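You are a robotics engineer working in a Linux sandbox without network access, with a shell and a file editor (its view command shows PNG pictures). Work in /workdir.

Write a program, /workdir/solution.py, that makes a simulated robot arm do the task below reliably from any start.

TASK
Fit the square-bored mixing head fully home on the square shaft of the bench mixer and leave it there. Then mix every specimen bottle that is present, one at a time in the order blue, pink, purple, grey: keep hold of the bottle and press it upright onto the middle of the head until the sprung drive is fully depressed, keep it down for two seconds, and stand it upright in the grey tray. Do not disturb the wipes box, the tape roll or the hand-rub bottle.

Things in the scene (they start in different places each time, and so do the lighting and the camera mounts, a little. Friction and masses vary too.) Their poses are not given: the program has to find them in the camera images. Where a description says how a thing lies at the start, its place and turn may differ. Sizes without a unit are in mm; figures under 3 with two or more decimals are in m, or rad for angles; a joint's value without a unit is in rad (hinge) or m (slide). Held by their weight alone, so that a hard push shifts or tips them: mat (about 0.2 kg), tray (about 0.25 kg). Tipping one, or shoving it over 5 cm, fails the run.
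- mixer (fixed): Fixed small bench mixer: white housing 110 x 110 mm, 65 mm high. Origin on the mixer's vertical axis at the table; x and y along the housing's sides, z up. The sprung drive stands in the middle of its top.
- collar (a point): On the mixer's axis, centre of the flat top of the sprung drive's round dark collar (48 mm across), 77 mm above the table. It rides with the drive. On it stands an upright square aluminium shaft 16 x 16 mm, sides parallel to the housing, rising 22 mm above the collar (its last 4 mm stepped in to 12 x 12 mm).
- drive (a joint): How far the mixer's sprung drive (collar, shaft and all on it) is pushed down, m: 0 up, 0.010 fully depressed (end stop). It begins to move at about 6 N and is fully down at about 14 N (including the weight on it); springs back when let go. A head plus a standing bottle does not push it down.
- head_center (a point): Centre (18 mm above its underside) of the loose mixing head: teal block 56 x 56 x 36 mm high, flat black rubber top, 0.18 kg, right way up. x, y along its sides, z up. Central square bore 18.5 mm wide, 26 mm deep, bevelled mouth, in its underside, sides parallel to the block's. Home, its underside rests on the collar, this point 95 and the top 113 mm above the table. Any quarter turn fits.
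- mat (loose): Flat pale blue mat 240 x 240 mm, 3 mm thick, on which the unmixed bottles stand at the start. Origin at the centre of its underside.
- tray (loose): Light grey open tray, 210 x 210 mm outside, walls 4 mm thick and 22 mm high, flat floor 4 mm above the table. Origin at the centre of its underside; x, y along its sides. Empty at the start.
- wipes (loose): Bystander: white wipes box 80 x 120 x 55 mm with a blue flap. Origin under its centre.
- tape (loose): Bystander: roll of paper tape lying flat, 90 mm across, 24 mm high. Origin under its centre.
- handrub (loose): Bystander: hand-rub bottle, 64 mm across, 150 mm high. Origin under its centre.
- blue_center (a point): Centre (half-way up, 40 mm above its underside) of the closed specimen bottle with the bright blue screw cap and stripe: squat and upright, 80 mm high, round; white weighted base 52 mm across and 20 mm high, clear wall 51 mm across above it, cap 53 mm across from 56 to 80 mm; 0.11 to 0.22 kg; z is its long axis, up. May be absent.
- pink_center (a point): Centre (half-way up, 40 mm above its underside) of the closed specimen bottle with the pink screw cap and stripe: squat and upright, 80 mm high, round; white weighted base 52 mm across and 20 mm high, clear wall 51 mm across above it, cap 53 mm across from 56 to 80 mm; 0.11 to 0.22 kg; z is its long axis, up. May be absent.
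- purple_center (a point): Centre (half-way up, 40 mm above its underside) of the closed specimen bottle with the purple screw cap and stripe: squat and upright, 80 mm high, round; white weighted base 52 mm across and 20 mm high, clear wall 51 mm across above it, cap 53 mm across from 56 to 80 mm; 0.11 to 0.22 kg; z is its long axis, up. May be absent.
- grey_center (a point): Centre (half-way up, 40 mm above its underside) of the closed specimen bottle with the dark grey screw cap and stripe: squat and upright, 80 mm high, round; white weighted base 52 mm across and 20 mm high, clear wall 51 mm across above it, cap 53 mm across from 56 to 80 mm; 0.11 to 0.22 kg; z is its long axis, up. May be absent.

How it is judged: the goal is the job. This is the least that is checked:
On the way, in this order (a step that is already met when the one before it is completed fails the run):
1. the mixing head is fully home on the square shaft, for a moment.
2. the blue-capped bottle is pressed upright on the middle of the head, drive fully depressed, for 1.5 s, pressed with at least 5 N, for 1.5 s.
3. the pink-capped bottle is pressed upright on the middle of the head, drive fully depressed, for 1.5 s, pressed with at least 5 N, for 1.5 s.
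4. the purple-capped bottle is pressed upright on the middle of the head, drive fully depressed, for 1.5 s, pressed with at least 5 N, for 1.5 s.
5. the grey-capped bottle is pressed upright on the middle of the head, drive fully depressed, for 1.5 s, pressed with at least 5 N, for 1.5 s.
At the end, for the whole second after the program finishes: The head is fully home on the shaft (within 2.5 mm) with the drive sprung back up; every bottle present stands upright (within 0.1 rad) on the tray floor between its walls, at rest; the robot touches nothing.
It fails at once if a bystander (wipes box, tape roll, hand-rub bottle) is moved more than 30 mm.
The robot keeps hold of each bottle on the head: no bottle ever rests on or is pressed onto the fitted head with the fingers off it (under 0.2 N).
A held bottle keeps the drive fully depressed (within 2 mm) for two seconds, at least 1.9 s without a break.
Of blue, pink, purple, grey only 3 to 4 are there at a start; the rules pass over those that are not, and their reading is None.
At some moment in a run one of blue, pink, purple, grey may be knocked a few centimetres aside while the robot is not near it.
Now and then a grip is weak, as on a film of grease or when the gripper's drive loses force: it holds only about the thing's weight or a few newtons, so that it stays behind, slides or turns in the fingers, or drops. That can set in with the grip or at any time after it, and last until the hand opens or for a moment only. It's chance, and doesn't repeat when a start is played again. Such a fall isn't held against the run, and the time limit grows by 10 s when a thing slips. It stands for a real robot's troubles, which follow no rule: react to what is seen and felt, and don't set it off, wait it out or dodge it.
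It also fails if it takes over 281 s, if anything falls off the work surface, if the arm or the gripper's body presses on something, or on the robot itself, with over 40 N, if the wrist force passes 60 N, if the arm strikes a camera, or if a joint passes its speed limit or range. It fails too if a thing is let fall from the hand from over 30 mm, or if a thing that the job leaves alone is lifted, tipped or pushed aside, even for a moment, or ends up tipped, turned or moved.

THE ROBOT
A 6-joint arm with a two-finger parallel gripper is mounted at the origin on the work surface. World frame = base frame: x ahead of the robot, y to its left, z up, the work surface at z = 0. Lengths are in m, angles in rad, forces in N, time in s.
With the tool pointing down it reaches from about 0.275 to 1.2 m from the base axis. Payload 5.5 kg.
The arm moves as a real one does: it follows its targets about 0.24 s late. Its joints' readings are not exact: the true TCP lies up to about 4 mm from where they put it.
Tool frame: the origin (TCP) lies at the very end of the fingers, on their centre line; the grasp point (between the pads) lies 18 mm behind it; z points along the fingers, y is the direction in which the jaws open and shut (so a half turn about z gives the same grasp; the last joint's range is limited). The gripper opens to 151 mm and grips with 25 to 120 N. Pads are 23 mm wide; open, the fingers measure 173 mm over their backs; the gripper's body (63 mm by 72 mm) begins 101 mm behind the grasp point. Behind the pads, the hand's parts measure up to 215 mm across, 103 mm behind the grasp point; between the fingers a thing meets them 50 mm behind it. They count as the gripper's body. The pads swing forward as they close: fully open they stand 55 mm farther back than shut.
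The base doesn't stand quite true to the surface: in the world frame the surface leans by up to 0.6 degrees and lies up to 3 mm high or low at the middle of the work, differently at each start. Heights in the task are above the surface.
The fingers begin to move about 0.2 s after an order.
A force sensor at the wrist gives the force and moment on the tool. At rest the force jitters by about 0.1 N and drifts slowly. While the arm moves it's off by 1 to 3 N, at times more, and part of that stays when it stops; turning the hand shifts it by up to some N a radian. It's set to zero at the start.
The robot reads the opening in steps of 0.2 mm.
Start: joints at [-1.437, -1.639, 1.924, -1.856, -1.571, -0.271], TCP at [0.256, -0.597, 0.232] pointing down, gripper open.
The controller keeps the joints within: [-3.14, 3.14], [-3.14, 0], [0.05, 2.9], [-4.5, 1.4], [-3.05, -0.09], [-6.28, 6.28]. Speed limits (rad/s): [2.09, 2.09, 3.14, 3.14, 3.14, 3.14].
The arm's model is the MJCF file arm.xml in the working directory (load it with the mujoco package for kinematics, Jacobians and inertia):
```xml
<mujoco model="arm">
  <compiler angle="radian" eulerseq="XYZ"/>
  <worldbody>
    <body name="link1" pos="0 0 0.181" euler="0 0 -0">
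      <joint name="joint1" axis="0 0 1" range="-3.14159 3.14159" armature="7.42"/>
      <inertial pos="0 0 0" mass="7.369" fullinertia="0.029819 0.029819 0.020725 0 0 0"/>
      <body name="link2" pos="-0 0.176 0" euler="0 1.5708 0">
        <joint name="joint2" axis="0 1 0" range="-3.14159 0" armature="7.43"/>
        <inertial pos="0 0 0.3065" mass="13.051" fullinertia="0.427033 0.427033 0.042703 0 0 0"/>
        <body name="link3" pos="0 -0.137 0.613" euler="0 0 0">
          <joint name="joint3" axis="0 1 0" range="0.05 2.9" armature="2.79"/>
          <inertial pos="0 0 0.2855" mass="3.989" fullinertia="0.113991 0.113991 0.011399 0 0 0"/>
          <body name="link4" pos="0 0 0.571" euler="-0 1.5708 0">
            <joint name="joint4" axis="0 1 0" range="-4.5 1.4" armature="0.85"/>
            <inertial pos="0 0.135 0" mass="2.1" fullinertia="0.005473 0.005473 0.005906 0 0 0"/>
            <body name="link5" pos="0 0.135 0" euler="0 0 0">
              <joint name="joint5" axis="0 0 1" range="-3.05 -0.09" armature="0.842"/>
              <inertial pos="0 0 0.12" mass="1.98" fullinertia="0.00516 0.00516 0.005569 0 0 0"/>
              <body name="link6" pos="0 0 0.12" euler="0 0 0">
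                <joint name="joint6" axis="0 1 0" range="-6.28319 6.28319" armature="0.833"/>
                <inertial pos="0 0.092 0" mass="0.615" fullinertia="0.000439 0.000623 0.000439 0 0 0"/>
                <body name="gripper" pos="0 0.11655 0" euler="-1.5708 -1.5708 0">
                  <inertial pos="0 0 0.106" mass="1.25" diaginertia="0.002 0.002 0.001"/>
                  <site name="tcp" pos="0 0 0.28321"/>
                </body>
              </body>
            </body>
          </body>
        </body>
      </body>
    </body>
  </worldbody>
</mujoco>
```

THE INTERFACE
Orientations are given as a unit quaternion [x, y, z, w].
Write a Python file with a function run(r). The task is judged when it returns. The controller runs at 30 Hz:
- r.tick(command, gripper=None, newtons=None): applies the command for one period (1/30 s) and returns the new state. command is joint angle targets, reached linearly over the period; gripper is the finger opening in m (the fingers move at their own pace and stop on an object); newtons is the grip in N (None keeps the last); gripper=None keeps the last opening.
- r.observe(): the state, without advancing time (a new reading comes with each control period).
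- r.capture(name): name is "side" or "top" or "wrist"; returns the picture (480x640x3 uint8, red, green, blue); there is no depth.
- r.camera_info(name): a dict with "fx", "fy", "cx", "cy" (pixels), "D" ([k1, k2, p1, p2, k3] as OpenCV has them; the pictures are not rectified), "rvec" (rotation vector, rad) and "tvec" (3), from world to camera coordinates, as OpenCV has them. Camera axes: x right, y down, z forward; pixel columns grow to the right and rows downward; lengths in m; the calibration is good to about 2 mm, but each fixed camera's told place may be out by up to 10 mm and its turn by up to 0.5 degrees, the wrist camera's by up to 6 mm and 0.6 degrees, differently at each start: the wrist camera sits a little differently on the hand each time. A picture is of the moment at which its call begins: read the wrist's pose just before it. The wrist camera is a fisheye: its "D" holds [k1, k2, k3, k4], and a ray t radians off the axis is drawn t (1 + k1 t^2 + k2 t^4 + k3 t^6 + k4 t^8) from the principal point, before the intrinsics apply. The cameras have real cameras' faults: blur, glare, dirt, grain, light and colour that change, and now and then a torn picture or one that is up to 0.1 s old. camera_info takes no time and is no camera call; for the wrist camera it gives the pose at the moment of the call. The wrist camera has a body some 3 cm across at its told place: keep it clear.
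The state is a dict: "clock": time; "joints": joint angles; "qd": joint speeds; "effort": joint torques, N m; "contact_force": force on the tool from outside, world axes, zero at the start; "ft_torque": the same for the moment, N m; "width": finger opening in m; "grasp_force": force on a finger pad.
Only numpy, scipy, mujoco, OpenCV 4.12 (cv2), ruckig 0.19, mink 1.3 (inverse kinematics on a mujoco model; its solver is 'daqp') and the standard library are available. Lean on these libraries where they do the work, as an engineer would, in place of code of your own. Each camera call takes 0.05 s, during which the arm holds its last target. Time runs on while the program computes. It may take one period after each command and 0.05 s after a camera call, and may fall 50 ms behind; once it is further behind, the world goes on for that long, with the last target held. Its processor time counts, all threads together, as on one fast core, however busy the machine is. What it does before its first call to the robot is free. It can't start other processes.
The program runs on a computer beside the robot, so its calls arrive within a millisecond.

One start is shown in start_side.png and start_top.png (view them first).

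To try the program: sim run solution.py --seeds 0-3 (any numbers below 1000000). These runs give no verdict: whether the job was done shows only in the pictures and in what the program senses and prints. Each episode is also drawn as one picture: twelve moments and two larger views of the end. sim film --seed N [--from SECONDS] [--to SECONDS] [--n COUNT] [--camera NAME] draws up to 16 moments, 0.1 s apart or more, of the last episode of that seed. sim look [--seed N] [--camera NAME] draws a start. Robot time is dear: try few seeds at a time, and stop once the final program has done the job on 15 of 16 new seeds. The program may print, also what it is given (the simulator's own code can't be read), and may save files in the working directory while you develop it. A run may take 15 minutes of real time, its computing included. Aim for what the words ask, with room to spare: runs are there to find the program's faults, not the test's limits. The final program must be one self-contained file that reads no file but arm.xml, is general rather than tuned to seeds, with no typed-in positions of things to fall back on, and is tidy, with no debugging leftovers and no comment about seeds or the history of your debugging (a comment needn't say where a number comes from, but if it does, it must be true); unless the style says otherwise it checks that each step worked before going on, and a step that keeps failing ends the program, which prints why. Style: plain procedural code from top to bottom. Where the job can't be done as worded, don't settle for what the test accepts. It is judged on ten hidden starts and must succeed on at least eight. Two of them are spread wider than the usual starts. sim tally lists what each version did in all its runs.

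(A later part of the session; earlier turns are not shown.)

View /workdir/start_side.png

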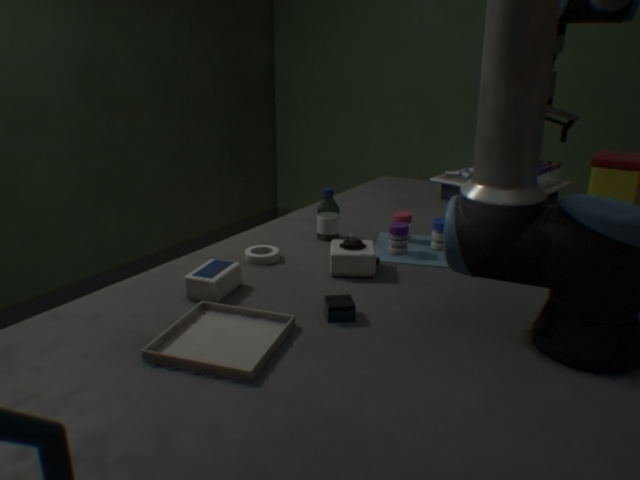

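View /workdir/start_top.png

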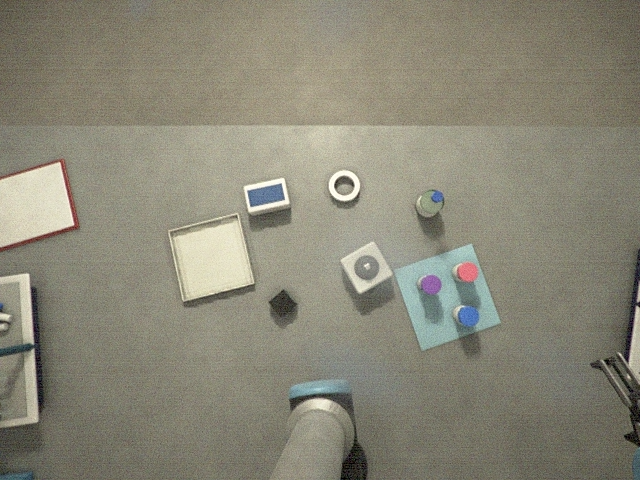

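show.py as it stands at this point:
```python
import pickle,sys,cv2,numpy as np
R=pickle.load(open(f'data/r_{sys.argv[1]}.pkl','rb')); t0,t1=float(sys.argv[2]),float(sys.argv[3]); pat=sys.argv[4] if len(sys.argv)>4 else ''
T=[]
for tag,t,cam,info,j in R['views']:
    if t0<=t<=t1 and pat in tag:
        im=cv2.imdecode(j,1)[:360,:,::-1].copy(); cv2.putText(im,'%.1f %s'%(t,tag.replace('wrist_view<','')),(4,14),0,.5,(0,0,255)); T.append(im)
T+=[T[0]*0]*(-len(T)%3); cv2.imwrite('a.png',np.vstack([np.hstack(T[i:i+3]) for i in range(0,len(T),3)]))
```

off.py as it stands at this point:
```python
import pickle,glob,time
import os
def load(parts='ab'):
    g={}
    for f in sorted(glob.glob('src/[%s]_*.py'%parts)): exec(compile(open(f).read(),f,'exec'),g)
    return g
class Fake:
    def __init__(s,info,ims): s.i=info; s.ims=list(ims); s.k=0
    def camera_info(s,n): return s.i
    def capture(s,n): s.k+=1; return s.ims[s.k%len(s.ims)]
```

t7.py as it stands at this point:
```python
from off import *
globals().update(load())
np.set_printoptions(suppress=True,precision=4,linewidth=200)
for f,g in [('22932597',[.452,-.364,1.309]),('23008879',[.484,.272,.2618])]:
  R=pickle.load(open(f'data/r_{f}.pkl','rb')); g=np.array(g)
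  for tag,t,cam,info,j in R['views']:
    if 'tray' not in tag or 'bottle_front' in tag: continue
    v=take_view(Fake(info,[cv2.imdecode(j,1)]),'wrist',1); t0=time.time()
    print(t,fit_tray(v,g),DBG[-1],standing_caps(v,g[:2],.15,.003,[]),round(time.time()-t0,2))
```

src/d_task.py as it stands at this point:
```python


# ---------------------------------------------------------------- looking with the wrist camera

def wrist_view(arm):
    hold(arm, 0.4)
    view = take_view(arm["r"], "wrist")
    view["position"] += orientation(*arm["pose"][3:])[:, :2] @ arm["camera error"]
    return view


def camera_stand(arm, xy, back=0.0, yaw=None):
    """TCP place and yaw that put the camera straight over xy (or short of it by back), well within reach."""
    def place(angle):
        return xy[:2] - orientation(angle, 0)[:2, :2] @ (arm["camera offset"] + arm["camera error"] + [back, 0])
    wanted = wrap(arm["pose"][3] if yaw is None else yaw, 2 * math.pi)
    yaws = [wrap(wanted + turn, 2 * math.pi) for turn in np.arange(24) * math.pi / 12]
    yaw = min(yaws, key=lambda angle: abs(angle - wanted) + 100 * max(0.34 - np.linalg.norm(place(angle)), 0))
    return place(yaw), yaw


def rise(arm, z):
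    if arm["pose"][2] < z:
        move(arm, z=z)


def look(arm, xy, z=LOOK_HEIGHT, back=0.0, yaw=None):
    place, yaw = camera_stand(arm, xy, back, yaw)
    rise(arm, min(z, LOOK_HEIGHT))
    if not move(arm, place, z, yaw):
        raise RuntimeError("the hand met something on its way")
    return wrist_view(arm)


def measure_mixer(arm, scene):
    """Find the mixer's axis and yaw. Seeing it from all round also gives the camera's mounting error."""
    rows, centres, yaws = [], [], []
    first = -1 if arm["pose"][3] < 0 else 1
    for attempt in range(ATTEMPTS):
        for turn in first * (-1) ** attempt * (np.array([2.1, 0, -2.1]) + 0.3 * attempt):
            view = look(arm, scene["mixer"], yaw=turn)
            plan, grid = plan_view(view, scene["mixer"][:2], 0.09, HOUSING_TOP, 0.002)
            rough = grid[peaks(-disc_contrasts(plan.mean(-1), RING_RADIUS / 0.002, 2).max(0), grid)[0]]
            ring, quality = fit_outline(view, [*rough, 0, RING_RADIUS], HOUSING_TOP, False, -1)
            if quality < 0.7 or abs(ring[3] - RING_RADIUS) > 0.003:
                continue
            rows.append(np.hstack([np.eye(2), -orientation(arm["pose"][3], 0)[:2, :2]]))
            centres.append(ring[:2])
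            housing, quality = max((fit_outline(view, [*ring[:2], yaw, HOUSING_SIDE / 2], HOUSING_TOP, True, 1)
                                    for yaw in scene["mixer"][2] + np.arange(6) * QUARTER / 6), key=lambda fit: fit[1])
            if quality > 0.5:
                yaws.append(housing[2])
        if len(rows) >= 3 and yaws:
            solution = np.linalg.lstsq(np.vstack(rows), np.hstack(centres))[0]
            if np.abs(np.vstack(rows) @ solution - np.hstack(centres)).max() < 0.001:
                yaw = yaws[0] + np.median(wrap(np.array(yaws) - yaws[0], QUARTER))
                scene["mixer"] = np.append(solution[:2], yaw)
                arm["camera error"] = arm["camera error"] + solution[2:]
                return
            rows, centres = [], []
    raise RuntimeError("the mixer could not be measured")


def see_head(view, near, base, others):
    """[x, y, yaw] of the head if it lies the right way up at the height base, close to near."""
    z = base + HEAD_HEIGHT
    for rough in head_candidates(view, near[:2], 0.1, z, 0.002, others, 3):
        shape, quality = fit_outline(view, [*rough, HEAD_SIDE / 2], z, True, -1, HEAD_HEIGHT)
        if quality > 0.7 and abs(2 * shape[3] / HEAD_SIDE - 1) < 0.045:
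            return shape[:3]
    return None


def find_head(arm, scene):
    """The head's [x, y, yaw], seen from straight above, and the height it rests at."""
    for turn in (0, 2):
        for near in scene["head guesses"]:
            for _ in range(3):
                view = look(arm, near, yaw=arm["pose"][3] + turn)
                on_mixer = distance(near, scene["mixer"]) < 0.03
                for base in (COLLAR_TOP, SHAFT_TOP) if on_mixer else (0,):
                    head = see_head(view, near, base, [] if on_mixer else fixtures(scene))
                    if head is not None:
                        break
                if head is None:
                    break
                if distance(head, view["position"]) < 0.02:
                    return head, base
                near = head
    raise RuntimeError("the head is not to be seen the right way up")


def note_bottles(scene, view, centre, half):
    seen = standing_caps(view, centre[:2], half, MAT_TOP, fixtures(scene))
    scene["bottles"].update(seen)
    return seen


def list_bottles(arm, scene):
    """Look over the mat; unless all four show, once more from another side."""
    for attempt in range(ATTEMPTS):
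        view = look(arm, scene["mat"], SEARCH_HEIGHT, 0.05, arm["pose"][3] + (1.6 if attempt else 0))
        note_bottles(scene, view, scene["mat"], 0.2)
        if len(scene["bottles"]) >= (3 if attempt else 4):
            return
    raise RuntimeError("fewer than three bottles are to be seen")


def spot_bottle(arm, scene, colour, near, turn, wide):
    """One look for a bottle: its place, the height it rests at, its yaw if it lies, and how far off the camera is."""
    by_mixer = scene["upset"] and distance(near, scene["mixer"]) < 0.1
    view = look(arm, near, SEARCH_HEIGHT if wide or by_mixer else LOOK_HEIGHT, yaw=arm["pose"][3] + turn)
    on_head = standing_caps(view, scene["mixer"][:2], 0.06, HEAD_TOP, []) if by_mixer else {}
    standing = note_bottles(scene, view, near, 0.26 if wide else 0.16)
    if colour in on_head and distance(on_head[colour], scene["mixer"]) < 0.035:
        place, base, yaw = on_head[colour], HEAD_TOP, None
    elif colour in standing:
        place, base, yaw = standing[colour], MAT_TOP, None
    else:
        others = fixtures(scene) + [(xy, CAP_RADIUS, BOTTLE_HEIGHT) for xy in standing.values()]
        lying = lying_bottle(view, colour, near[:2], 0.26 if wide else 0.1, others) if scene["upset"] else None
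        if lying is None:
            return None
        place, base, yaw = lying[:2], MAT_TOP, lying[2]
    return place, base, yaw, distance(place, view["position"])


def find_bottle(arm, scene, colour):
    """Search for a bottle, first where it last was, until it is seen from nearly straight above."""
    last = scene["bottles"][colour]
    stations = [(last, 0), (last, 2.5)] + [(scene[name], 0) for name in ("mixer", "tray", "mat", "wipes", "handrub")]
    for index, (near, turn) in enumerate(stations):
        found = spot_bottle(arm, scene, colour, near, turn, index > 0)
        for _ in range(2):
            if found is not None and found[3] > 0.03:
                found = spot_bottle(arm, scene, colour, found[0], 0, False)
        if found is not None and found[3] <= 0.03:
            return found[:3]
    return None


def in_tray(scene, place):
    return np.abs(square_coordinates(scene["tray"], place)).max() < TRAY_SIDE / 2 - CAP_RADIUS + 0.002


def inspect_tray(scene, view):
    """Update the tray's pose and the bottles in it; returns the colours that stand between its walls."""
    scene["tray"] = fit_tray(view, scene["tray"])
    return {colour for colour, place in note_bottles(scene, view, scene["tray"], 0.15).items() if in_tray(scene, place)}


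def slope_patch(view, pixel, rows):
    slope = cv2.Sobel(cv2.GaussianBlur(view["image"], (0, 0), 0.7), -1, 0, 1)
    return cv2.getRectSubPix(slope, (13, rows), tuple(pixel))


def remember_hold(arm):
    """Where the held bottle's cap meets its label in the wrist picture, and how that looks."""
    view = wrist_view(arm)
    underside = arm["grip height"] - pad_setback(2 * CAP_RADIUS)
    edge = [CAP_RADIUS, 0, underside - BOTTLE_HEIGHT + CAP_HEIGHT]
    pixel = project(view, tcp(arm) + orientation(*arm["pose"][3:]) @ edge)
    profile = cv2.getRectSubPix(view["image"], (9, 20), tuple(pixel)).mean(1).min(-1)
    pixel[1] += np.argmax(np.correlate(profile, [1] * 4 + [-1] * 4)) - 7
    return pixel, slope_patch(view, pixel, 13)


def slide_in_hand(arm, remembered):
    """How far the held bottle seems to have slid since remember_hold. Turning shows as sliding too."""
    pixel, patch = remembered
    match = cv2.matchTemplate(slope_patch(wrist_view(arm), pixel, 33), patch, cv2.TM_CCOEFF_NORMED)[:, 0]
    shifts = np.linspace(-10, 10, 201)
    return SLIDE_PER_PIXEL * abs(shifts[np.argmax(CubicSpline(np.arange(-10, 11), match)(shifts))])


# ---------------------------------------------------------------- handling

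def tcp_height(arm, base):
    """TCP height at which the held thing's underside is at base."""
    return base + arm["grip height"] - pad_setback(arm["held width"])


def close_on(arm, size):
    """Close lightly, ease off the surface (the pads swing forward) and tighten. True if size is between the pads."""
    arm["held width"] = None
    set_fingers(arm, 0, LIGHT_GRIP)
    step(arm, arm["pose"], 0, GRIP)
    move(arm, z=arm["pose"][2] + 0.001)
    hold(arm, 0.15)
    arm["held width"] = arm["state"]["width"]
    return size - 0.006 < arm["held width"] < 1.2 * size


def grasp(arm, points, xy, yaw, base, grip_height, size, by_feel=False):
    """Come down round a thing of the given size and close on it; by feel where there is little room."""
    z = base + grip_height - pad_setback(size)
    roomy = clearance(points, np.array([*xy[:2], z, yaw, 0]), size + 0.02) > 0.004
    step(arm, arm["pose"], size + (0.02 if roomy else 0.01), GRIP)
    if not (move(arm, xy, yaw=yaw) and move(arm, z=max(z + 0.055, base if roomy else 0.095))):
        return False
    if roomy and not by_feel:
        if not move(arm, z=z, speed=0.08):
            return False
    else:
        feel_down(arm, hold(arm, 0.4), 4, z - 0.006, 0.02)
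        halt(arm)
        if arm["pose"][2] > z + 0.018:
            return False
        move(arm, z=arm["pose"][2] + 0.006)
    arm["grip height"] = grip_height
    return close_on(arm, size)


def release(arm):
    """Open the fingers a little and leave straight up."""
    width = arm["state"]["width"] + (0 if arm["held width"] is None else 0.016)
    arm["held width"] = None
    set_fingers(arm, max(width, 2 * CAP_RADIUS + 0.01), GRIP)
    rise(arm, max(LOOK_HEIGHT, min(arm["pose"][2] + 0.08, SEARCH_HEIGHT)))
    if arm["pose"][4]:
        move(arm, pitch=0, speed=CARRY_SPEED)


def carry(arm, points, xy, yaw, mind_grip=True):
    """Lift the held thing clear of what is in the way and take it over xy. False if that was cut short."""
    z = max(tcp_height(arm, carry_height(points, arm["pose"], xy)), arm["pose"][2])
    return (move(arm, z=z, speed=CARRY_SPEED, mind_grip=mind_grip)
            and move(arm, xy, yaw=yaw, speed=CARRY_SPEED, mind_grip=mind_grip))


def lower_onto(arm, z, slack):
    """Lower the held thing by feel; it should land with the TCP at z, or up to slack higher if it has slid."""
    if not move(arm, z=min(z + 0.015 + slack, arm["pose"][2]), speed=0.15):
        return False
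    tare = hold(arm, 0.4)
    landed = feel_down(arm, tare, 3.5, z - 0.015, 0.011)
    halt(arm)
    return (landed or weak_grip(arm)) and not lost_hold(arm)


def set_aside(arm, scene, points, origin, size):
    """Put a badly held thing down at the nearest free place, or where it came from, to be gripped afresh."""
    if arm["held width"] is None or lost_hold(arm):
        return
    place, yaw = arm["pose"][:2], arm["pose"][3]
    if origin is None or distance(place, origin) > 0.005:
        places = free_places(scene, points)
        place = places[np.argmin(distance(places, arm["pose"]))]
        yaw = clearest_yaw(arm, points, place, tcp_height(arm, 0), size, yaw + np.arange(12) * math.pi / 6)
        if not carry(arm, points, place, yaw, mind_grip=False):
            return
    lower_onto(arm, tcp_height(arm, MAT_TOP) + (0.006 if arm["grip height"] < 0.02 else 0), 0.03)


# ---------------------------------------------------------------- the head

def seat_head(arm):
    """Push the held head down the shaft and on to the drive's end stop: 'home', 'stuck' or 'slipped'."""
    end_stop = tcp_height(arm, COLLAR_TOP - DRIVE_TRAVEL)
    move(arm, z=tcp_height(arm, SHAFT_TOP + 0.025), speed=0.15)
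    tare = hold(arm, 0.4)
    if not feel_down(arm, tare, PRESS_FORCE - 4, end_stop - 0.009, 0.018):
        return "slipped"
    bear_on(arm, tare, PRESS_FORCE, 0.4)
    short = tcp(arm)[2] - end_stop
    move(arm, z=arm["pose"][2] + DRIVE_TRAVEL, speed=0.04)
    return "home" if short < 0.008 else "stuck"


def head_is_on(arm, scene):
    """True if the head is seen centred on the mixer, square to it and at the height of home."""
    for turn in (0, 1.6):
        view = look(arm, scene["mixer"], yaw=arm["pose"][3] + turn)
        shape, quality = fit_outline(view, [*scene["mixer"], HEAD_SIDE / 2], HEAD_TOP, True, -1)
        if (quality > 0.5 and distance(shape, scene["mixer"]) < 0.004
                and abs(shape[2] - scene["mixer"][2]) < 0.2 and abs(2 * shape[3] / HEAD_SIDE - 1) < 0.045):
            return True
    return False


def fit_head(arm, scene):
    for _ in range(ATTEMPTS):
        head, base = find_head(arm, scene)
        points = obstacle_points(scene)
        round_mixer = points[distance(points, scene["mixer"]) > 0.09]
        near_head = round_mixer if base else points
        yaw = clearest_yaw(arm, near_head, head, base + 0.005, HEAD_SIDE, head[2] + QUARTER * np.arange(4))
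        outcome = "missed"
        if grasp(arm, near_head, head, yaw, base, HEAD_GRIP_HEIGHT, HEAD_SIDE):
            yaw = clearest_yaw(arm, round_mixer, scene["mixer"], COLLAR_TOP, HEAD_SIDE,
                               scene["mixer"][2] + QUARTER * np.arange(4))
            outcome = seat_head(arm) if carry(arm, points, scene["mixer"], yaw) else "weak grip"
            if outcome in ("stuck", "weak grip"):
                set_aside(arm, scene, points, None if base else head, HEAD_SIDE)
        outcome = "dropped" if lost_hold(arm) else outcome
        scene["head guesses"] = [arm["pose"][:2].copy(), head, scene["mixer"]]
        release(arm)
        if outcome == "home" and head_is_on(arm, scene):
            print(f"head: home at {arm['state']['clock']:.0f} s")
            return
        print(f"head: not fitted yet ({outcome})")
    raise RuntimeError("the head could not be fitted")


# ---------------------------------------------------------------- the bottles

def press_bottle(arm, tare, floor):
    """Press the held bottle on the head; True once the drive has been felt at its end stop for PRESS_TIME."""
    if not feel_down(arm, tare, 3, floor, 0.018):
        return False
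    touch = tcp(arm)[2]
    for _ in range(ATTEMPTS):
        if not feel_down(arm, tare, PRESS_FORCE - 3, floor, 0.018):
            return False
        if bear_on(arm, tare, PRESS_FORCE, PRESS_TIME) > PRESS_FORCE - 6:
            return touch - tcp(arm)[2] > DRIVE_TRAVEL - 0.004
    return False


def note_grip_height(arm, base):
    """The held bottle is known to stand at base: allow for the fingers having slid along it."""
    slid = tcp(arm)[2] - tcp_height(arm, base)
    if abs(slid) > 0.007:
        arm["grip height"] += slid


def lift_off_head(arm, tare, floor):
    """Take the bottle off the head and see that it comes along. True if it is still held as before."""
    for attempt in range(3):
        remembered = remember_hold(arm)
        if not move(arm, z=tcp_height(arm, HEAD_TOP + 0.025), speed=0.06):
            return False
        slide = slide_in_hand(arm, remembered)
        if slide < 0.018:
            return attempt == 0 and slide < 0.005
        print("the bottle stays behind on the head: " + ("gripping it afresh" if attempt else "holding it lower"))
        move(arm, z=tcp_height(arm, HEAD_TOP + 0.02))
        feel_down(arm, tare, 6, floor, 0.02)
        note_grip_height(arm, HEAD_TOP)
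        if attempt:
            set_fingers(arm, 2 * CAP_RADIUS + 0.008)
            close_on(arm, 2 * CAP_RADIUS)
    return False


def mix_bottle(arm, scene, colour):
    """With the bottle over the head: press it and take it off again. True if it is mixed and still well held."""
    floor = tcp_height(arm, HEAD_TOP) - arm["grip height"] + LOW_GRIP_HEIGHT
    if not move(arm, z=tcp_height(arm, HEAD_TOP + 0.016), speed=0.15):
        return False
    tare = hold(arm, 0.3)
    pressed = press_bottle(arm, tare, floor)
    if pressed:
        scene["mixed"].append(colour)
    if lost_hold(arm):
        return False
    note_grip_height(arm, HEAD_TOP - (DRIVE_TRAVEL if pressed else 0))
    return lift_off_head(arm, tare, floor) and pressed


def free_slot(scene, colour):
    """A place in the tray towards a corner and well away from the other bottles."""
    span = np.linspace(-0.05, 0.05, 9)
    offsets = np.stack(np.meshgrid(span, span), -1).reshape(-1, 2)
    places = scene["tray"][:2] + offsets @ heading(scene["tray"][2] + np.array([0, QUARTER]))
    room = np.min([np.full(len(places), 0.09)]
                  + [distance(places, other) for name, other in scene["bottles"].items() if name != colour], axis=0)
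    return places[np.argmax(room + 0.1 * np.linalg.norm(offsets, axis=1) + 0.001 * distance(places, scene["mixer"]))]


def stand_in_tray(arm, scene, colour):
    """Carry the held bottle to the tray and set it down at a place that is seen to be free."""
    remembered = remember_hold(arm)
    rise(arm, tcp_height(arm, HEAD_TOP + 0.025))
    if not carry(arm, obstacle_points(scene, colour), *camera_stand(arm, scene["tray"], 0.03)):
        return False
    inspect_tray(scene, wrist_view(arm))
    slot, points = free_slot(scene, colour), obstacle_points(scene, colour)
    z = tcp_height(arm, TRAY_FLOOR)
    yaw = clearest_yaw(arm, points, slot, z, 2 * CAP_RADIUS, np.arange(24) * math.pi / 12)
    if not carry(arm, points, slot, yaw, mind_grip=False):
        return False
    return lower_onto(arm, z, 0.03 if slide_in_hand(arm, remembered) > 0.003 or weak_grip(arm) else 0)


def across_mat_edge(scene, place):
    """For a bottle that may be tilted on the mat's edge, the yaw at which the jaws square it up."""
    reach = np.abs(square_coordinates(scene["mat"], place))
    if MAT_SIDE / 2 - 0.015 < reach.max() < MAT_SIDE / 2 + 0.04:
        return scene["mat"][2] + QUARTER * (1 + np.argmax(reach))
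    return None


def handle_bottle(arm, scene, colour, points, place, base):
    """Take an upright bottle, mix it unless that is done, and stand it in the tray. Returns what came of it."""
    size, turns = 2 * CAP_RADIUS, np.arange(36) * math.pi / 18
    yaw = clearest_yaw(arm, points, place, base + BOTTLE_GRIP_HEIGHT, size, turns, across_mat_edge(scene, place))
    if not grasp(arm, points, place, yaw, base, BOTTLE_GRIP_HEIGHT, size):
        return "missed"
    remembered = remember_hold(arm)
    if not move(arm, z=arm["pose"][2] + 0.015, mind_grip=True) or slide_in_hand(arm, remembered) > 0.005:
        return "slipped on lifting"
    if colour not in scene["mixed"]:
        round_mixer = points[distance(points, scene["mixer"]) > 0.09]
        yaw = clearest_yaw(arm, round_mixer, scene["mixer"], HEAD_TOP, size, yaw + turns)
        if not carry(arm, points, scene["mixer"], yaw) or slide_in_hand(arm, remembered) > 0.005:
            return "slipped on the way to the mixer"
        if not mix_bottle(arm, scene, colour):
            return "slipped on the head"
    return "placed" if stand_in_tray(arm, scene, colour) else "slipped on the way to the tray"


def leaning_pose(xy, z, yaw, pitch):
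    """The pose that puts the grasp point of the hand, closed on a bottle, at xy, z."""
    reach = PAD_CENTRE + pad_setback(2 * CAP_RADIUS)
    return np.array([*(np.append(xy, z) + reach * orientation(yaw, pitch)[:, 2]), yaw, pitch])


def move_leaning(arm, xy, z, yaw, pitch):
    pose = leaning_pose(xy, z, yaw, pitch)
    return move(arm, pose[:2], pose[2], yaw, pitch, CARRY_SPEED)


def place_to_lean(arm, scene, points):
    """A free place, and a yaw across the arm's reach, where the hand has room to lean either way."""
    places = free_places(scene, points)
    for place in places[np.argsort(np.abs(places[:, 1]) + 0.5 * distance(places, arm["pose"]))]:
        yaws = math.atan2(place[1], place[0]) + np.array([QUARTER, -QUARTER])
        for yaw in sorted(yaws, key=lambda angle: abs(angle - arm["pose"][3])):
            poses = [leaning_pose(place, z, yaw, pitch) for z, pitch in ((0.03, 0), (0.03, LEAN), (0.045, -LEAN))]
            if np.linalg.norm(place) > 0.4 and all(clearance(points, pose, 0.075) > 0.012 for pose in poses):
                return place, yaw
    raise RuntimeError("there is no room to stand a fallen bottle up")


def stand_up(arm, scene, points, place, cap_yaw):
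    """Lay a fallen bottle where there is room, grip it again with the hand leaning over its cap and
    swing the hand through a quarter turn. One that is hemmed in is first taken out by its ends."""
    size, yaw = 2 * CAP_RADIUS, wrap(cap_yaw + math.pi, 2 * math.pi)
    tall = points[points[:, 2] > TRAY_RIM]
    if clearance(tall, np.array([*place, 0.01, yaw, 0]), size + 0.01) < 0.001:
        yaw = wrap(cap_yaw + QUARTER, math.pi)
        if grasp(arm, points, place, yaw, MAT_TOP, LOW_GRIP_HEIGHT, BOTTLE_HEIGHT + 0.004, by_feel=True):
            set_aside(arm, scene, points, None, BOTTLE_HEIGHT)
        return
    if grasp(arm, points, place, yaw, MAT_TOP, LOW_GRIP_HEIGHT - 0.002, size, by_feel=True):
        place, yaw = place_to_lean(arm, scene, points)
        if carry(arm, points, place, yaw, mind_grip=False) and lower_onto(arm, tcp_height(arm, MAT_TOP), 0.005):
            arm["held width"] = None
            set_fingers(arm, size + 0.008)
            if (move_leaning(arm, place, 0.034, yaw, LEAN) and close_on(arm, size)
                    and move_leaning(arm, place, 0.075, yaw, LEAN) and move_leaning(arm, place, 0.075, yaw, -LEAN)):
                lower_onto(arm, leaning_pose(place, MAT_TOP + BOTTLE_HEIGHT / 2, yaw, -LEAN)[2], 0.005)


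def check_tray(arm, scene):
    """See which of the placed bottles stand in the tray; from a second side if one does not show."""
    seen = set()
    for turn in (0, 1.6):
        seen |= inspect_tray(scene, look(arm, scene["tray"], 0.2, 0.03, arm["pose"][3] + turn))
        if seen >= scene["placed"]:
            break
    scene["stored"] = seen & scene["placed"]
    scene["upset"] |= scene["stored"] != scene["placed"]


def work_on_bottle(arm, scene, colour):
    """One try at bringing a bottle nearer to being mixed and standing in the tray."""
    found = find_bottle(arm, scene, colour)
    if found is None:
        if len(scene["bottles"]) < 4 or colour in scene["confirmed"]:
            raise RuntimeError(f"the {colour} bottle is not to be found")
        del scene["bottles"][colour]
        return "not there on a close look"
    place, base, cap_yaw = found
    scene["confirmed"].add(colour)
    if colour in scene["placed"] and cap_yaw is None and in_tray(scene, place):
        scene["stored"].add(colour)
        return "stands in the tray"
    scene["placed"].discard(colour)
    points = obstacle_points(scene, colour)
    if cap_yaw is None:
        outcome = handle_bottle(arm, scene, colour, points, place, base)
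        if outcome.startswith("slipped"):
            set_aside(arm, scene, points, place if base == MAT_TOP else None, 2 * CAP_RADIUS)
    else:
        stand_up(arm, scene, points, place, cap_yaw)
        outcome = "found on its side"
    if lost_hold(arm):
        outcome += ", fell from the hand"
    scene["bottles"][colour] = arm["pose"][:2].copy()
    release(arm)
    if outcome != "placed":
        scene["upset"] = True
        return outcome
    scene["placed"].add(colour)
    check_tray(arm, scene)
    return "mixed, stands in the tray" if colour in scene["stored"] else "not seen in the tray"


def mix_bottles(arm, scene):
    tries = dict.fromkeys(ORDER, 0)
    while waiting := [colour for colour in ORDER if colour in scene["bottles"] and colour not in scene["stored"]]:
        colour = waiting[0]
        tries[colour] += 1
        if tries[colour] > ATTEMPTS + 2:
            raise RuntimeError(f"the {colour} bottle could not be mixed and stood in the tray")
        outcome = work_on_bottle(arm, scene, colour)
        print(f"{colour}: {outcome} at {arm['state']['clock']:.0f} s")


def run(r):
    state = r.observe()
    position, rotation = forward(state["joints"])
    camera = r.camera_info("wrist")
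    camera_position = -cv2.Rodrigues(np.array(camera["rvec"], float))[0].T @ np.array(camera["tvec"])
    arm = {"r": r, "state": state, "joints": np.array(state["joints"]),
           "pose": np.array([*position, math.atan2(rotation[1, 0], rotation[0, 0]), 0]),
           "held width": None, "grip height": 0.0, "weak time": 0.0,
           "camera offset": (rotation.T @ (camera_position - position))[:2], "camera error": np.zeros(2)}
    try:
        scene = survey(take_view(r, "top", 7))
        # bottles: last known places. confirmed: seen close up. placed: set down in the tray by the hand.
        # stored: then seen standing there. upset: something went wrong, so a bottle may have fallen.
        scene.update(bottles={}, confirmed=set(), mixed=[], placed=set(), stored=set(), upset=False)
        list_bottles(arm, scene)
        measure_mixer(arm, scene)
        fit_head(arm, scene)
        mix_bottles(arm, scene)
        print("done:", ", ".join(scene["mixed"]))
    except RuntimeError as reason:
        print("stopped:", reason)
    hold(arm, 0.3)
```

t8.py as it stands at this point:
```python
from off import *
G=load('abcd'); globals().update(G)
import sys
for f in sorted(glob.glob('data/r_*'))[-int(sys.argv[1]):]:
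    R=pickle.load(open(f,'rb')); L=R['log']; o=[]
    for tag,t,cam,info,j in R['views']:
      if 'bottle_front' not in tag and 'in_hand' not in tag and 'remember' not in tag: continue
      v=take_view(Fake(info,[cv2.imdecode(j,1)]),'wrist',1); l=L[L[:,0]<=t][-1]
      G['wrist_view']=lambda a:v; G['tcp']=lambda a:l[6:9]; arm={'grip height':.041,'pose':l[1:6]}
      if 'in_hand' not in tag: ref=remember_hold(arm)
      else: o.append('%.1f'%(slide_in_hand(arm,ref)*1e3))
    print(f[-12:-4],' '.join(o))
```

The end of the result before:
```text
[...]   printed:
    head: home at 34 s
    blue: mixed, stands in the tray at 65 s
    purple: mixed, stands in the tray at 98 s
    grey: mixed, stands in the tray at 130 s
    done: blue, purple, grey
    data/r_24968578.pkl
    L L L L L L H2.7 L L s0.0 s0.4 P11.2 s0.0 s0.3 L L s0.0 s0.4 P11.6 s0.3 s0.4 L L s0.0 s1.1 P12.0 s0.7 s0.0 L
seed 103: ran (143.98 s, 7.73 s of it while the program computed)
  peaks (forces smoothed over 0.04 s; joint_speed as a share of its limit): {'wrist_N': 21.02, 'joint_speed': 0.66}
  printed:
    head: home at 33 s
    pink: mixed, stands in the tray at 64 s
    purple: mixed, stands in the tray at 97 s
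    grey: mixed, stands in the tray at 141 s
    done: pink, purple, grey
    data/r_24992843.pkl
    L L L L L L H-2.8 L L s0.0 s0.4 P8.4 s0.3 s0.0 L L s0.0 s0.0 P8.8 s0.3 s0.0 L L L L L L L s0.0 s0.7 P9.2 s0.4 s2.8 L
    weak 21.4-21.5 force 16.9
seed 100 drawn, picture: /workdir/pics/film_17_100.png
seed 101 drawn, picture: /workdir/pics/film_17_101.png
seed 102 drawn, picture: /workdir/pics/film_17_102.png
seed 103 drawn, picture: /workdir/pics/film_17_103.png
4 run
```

```bash
cd /workdir; python show.py 24992843 96 120 look; cp a.png b.png; python - <<'E'
import pickle,cv2,numpy as np
R=pickle.load(open('data/r_22932597.pkl','rb')); T=[]
for tag,t,cam,info,j in R['views']:
    if 'bottle_front' in tag and t>60:
        im=cv2.resize(cv2.imdecode(j,1)[190:310,260:360,::-1],None,fx=2.4,fy=2.4,interpolation=cv2.INTER_CUBIC); cv2.putText(im,'%.0f %s'%(t,tag.split('<')[2][:12]),(4,14),0,.5,(0,0,255)); T.append(im)
T+=[T[0]*0]*(-len(T)%7); cv2.imwrite('a.png',np.vstack([np.hstack(T[i:i+7]) for i in range(0,len(T),7)]))
E
cat > ends.py <<'E'
import sys,glob,cv2,numpy as np,os
T=[]
for s in sys.argv[1:]:
    im=cv2.imread(max(glob.glob(f'pics/film_*_{s}.png'),key=os.path.getmtime))[675:]; im=np.hstack([im[:300,100:500],im[90:390,680:1140]]); cv2.putText(im,s,(4,290),0,.8,(0,255,255),2); T.append(im)
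T+=[T[0]*0]*(len(T)%2); cv2.imwrite('e.png',np.vstack([np.hstack(T[i:i+2]) for i in range(0,len(T),2)]))
E
python ends.py 100 101 102 103
```

View /workdir/b.png

View /workdir/a.png

View /workdir/e.png

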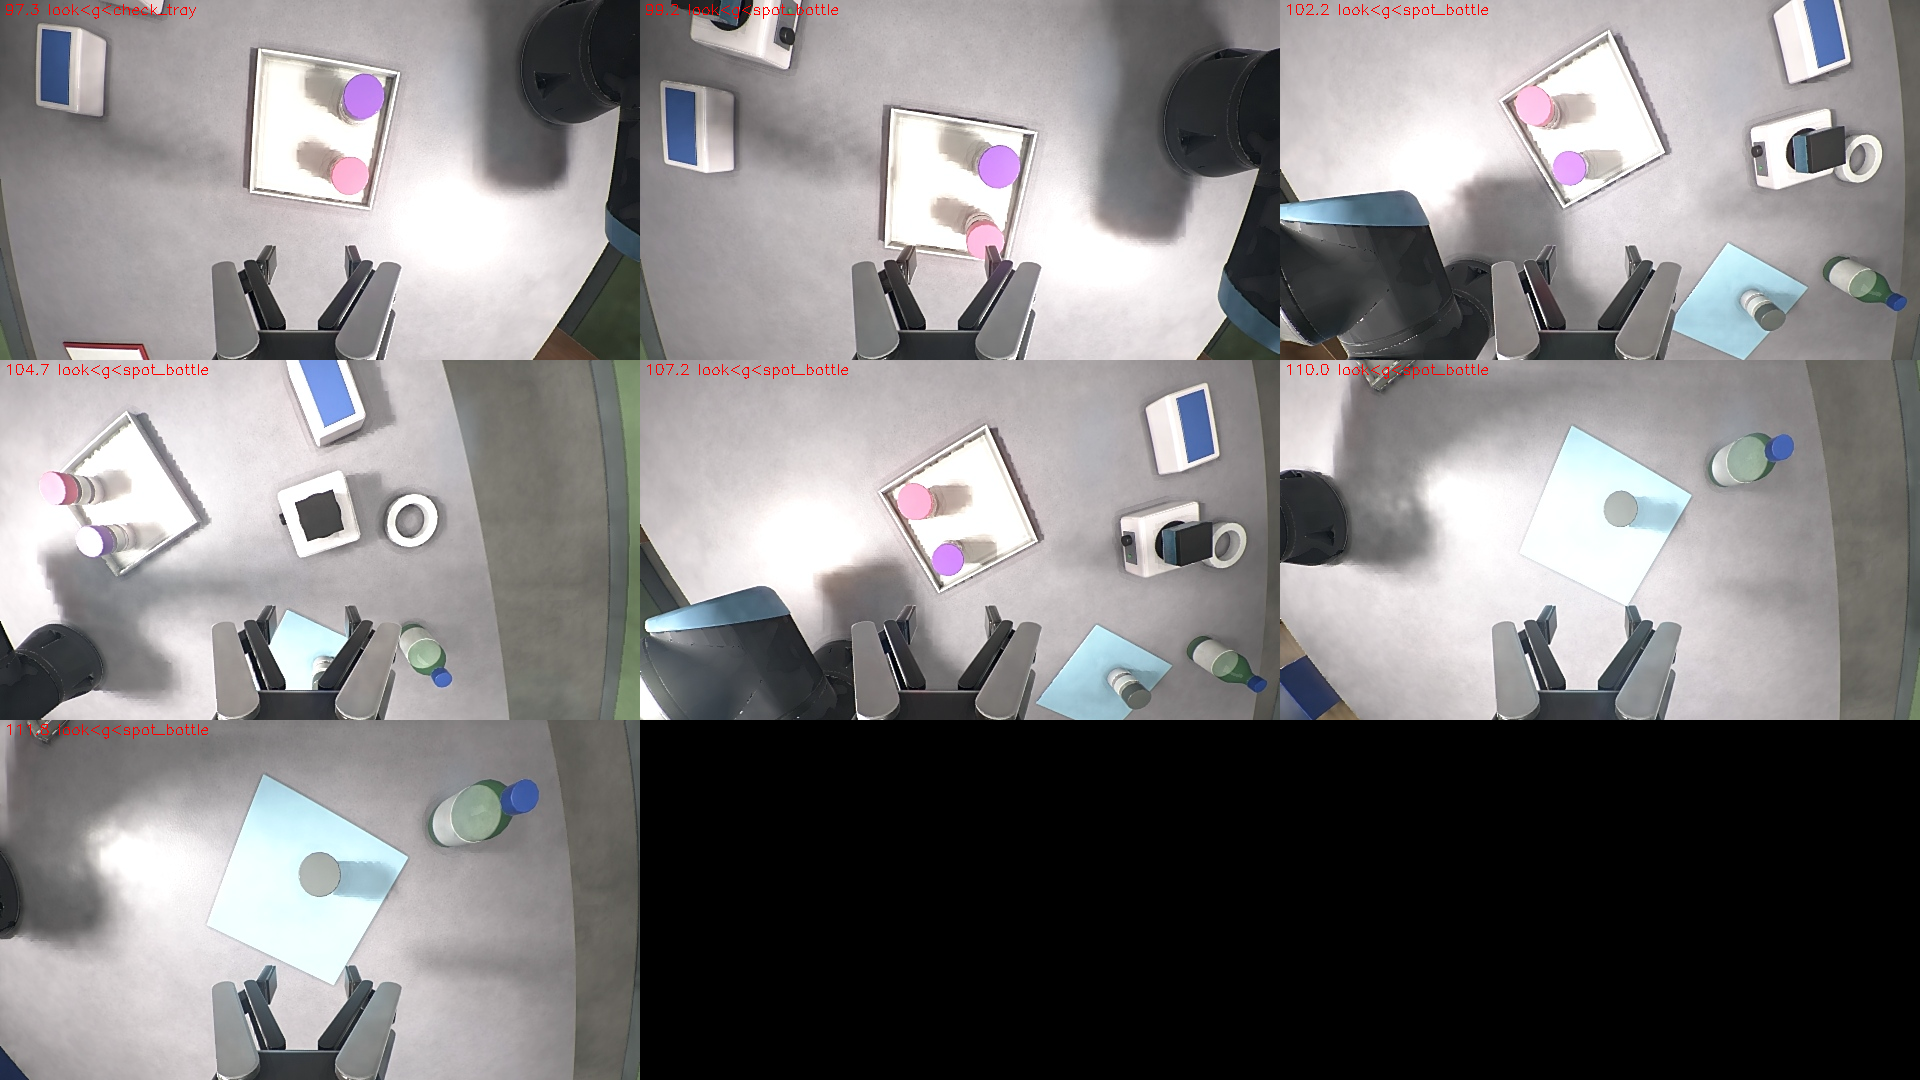

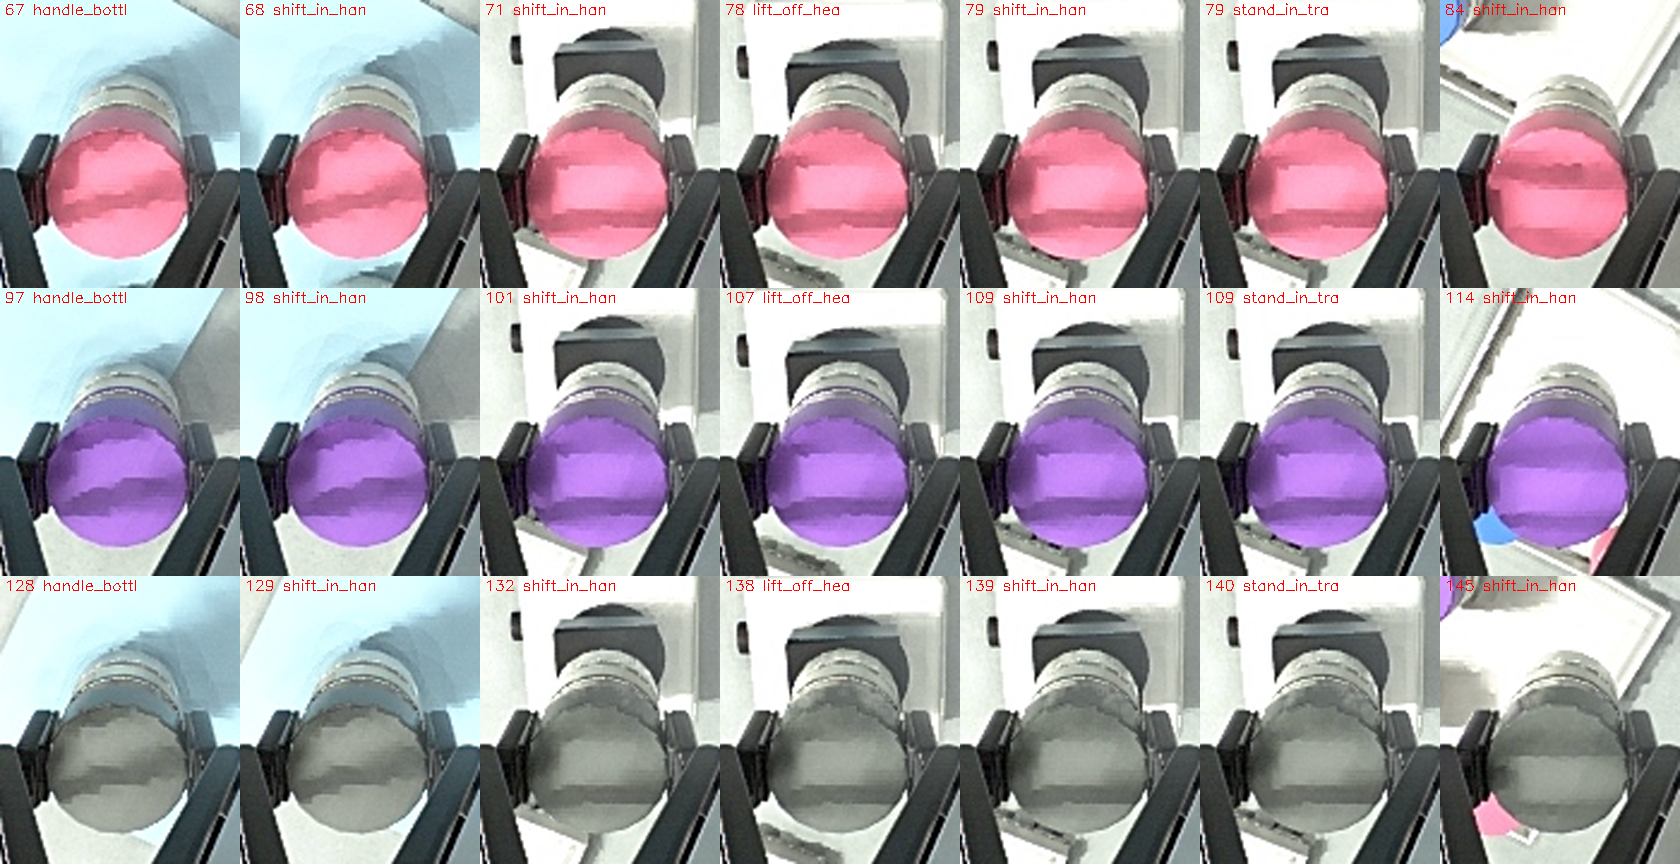

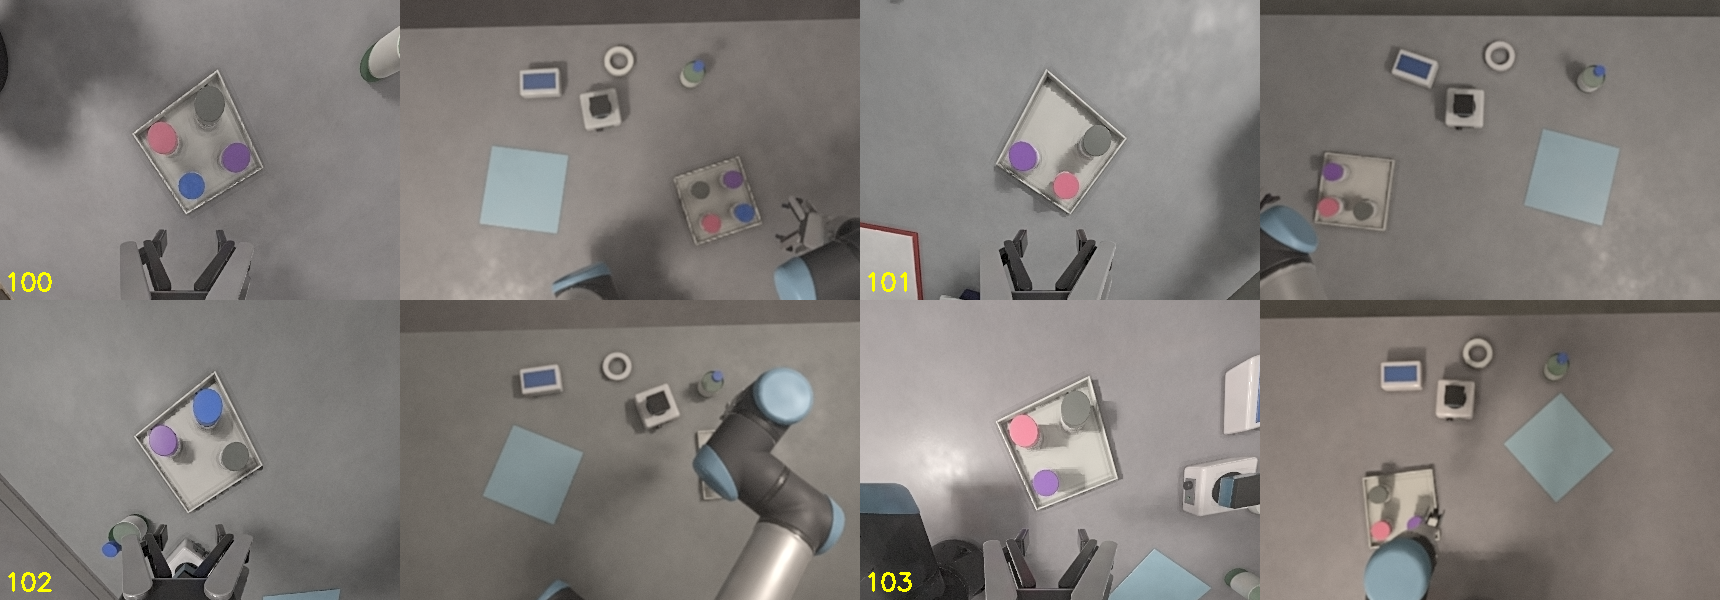

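```bash
cd /workdir; cat > t9.py <<'E'
from off import *
G=load('abcd'); globals().update(G)
import sys
from multiprocessing import Pool
def one(f):
    R=pickle.load(open(f,'rb')); out=[]; sc=None
    for tag,t,cam,info,j in R['views']:
        im=cv2.imdecode(j,1); v=take_view(Fake(info,[im]),cam,1)
        if cam=='top': sc=survey(v); continue
        if not any(k in tag for k in ('bottle','tray')) or any(k in tag for k in('in_hand','remember','bottle_front')): continue
        z=.083;step=.002
        plan, grid = plan_view(v, v['position'][:2], .2, z, step)
        contrast = np.sort(np.linalg.norm(disc_contrasts(plan, CAP_RADIUS / step, 1.2), axis=-1), axis=0)
        spread = np.sqrt(np.maximum(cv2.blur(plan ** 2, (15, 15)) - cv2.blur(plan, (15, 15)) ** 2, 0).sum(-1))
        score = contrast[:6].mean(0) - 2 * spread
        score[covered(v, grid, z, fixtures(sc)) | (project(v, at_height(grid, z))[..., 1] > FINGER_ROW)] = -np.inf
        for rank,cell in enumerate(peaks(score, grid, 8, 0.04)):
            shape, q = max((fit_outline(v, [*grid[cell], 0, CAP_RADIUS], z, False, 0, d) for d in (0, CAP_HEIGHT)), key=lambda fit: fit[1])
            face=plan_view(v, shape[:2], 0.014, z, step)[0].reshape(-1, 3); col=np.median(face,0); c=cap_colour(col)
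            if q>.5 and .88<shape[3]/CAP_RADIUS<1.1:
                v2=dict(v,image=im); crop=plan_view(v2,shape[:2],.045,z,.001)[0][...,::-1].copy()
                out.append((c,q,shape[3]/CAP_RADIUS,float(score[cell]),float(spread[cell]),col,rank,crop))
    return out
if __name__=='__main__':
    O=sum(Pool(4).map(one,sorted(glob.glob('data/r_*'))),[]); pickle.dump(O,open('caps.pkl','wb'))
    for c in ORDER+(None,):
        X=[o for o in O if o[0]==c]
        if not X: continue
        A=np.array([[*o[1:5],math.atan2(o[5][2]-o[5][1],o[5][0]-o[5][1]),math.hypot(o[5][2]-o[5][1],o[5][0]-o[5][1]),o[5].mean(),o[6]] for o in X])
        print(c,len(X),'q r score spread hue chroma light rank');print(np.percentile(A,[0,5,50,95,100],axis=0).round(2))
    X=sorted([o for o in O if o[0] in('grey',None)],key=lambda o:o[3])[:60]+sorted([o for o in O if o[0] in ORDER[:3]],key=lambda o:o[3])[:15]; T=[]
    for o in X:
        im=cv2.resize(o[7],(128,128)); cv2.putText(im,'%.2f q%.2f'%(o[3],o[1]),(2,12),0,.45,(0,0,255)); cv2.putText(im,'r%.2f %s'%(o[2],o[0]),(2,124),0,.45,(0,0,255)); T.append(im)
    T+=[T[0]*0]*(-len(T)%15); cv2.imwrite('a.png',np.vstack([np.hstack(T[i:i+15]) for i in range(0,len(T),15)]))
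E
python t9.py
python - <<'E'
s=open('src/d_task.py').read()
s=s.replace('''    shifts = np.linspace(-10, 10, 201)
    return SLIDE''','''    if match.max() < max(match[9:12].max() + 0.15, 0.62):
        return 0.0
    shifts = np.linspace(-10, 10, 201)
    return SLIDE''').replace('''    """How far the held bottle seems to have slid since remember_hold. Turning shows as sliding too."""''','''    """How far the held bottle has clearly slid since remember_hold, else 0. Turning shows as sliding too."""''')
open('src/d_task.py','w').write(s)
s=open('t8.py').read()
s=s.replace("o.append('%.1f'%(slide_in_hand(arm,ref)*1e3))","o.append('%.0f/%.0f/%.0f'%tuple(slide_in_hand(arm,(ref[0]+[0,d],ref[1]))*1e3 for d in (0,2.5,7)))")
open('t8.py','w').write(s)
E
python t8.py 9
```

View /workdir/a.png

```text
blue 69 q r score spread hue chroma light rank
[[ 0.52  0.95  0.05  0.01  2.11  0.22 -0.6   0.  ]
 [ 0.69  0.96  0.07  0.02  2.14  0.26 -0.3   0.  ]
 [ 0.86  0.98  0.35  0.05  2.32  0.44 -0.1   0.  ]
 [ 1.    1.01  0.65  0.1   2.69  0.68  0.07  2.  ]
 [ 1.    1.02  0.68  0.13  2.79  0.73  0.19  4.  ]]
pink 65 q r score spread hue chroma light rank
[[ 0.67  0.94  0.06  0.01  0.25  0.17 -0.11  0.  ]
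 [ 0.73  0.96  0.11  0.01  0.3   0.26 -0.04  0.  ]
 [ 0.88  0.97  0.23  0.02  0.43  0.38  0.05  2.  ]
 [ 0.98  1.    0.29  0.04  0.56  0.49  0.21  3.  ]
 [ 1.    1.03  0.34  0.1   0.67  0.58  0.24  4.  ]]
purple 59 q r score spread hue chroma light rank
[[ 0.53  0.95  0.07  0.01  0.88  0.22 -0.19  0.  ]
 [ 0.78  0.95  0.12  0.01  0.94  0.28 -0.17  0.  ]
 [ 0.88  0.97  0.3   0.02  1.    0.63 -0.05  1.  ]
 [ 0.97  1.    0.43  0.04  1.04  0.72  0.21  3.  ]
 [ 1.    1.07  0.51  0.12  1.11  0.73  0.25  3.  ]]
grey 55 q r score spread hue chroma light rank
[[ 0.52  0.9   0.01  0.01 -2.7   0.   -1.53  0.  ]
 [ 0.54  0.93  0.03  0.02 -2.44  0.02 -0.35  0.  ]
 [ 0.88  0.98  0.27  0.03 -1.82  0.05 -0.19  1.  ]
 [ 0.97  1.02  0.46  0.1   2.56  0.09  0.09  5.  ]
 [ 0.98  1.08  0.5   0.11  2.68  0.1   0.13  7.  ]]
None 1 q r score spread hue chroma light rank
[[ 0.52  0.88  0.04  0.01 -1.43  0.05  0.35  7.  ]
 [ 0.52  0.88  0.04  0.01 -1.43  0.05  0.35  7.  ]
 [ 0.52  0.88  0.04  0.01 -1.43  0.05  0.35  7.  ]
 [ 0.52  0.88  0.04  0.01 -1.43  0.05  0.35  7.  ]
 [ 0.52  0.88  0.04  0.01 -1.43  0.05  0.35  7.  ]]
22932597 0/9/24 0/11/27 0/9/24 0/0/23 0/9/24 0/0/0 0/9/24 0/9/24 0/9/24 0/0/0 0/9/24 0/0/24 0/9/24 0/0/0 0/9/24 0/9/24
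23008879 0/9/24 0/9/24 0/9/25 0/9/24 0/9/24 0/9/24 0/9/24 0/9/24 0/9/24 0/9/24 0/9/25 0/8/24 15/24/0 0/9/24 0/9/25 0/9/25 0/9/24
23336064 
24499059 0/9/24 0/10/26 0/0/0 0/9/24 0/9/25 0/9/24 0/8/23 0/9/24
24625763 0/9/24 0/9/24 0/9/24 0/9/25 0/0/22 0/9/24 0/9/25 0/10/25 0/9/24 0/8/24 0/9/24 0/8/24 0/9/24 0/8/24
24960866 0/9/24 0/9/25 0/9/24 0/9/24 0/9/24 0/8/24 0/9/24 0/9/24 0/9/24 0/0/22 0/9/24 0/9/24
24968578 0/9/24 0/9/24 0/9/24 0/9/24 0/9/24 0/9/24 0/9/25 0/8/24 0/9/24 0/8/24 0/8/24 0/8/24
24992843 0/9/24 0/9/24 0/9/25 0/9/24 0/9/24 0/9/24 0/9/24 0/9/24 0/9/24 0/9/24 0/9/24 0/13/28
25103568 0/9/24 0/9/25 0/9/24 0/9/25 0/9/24 0/10/26 0/9/24 0/8/23 0/9/24 0/9/25 0/9/24 0/8/24 0/9/24 0/9/24 0/9/24 0/8/24
```

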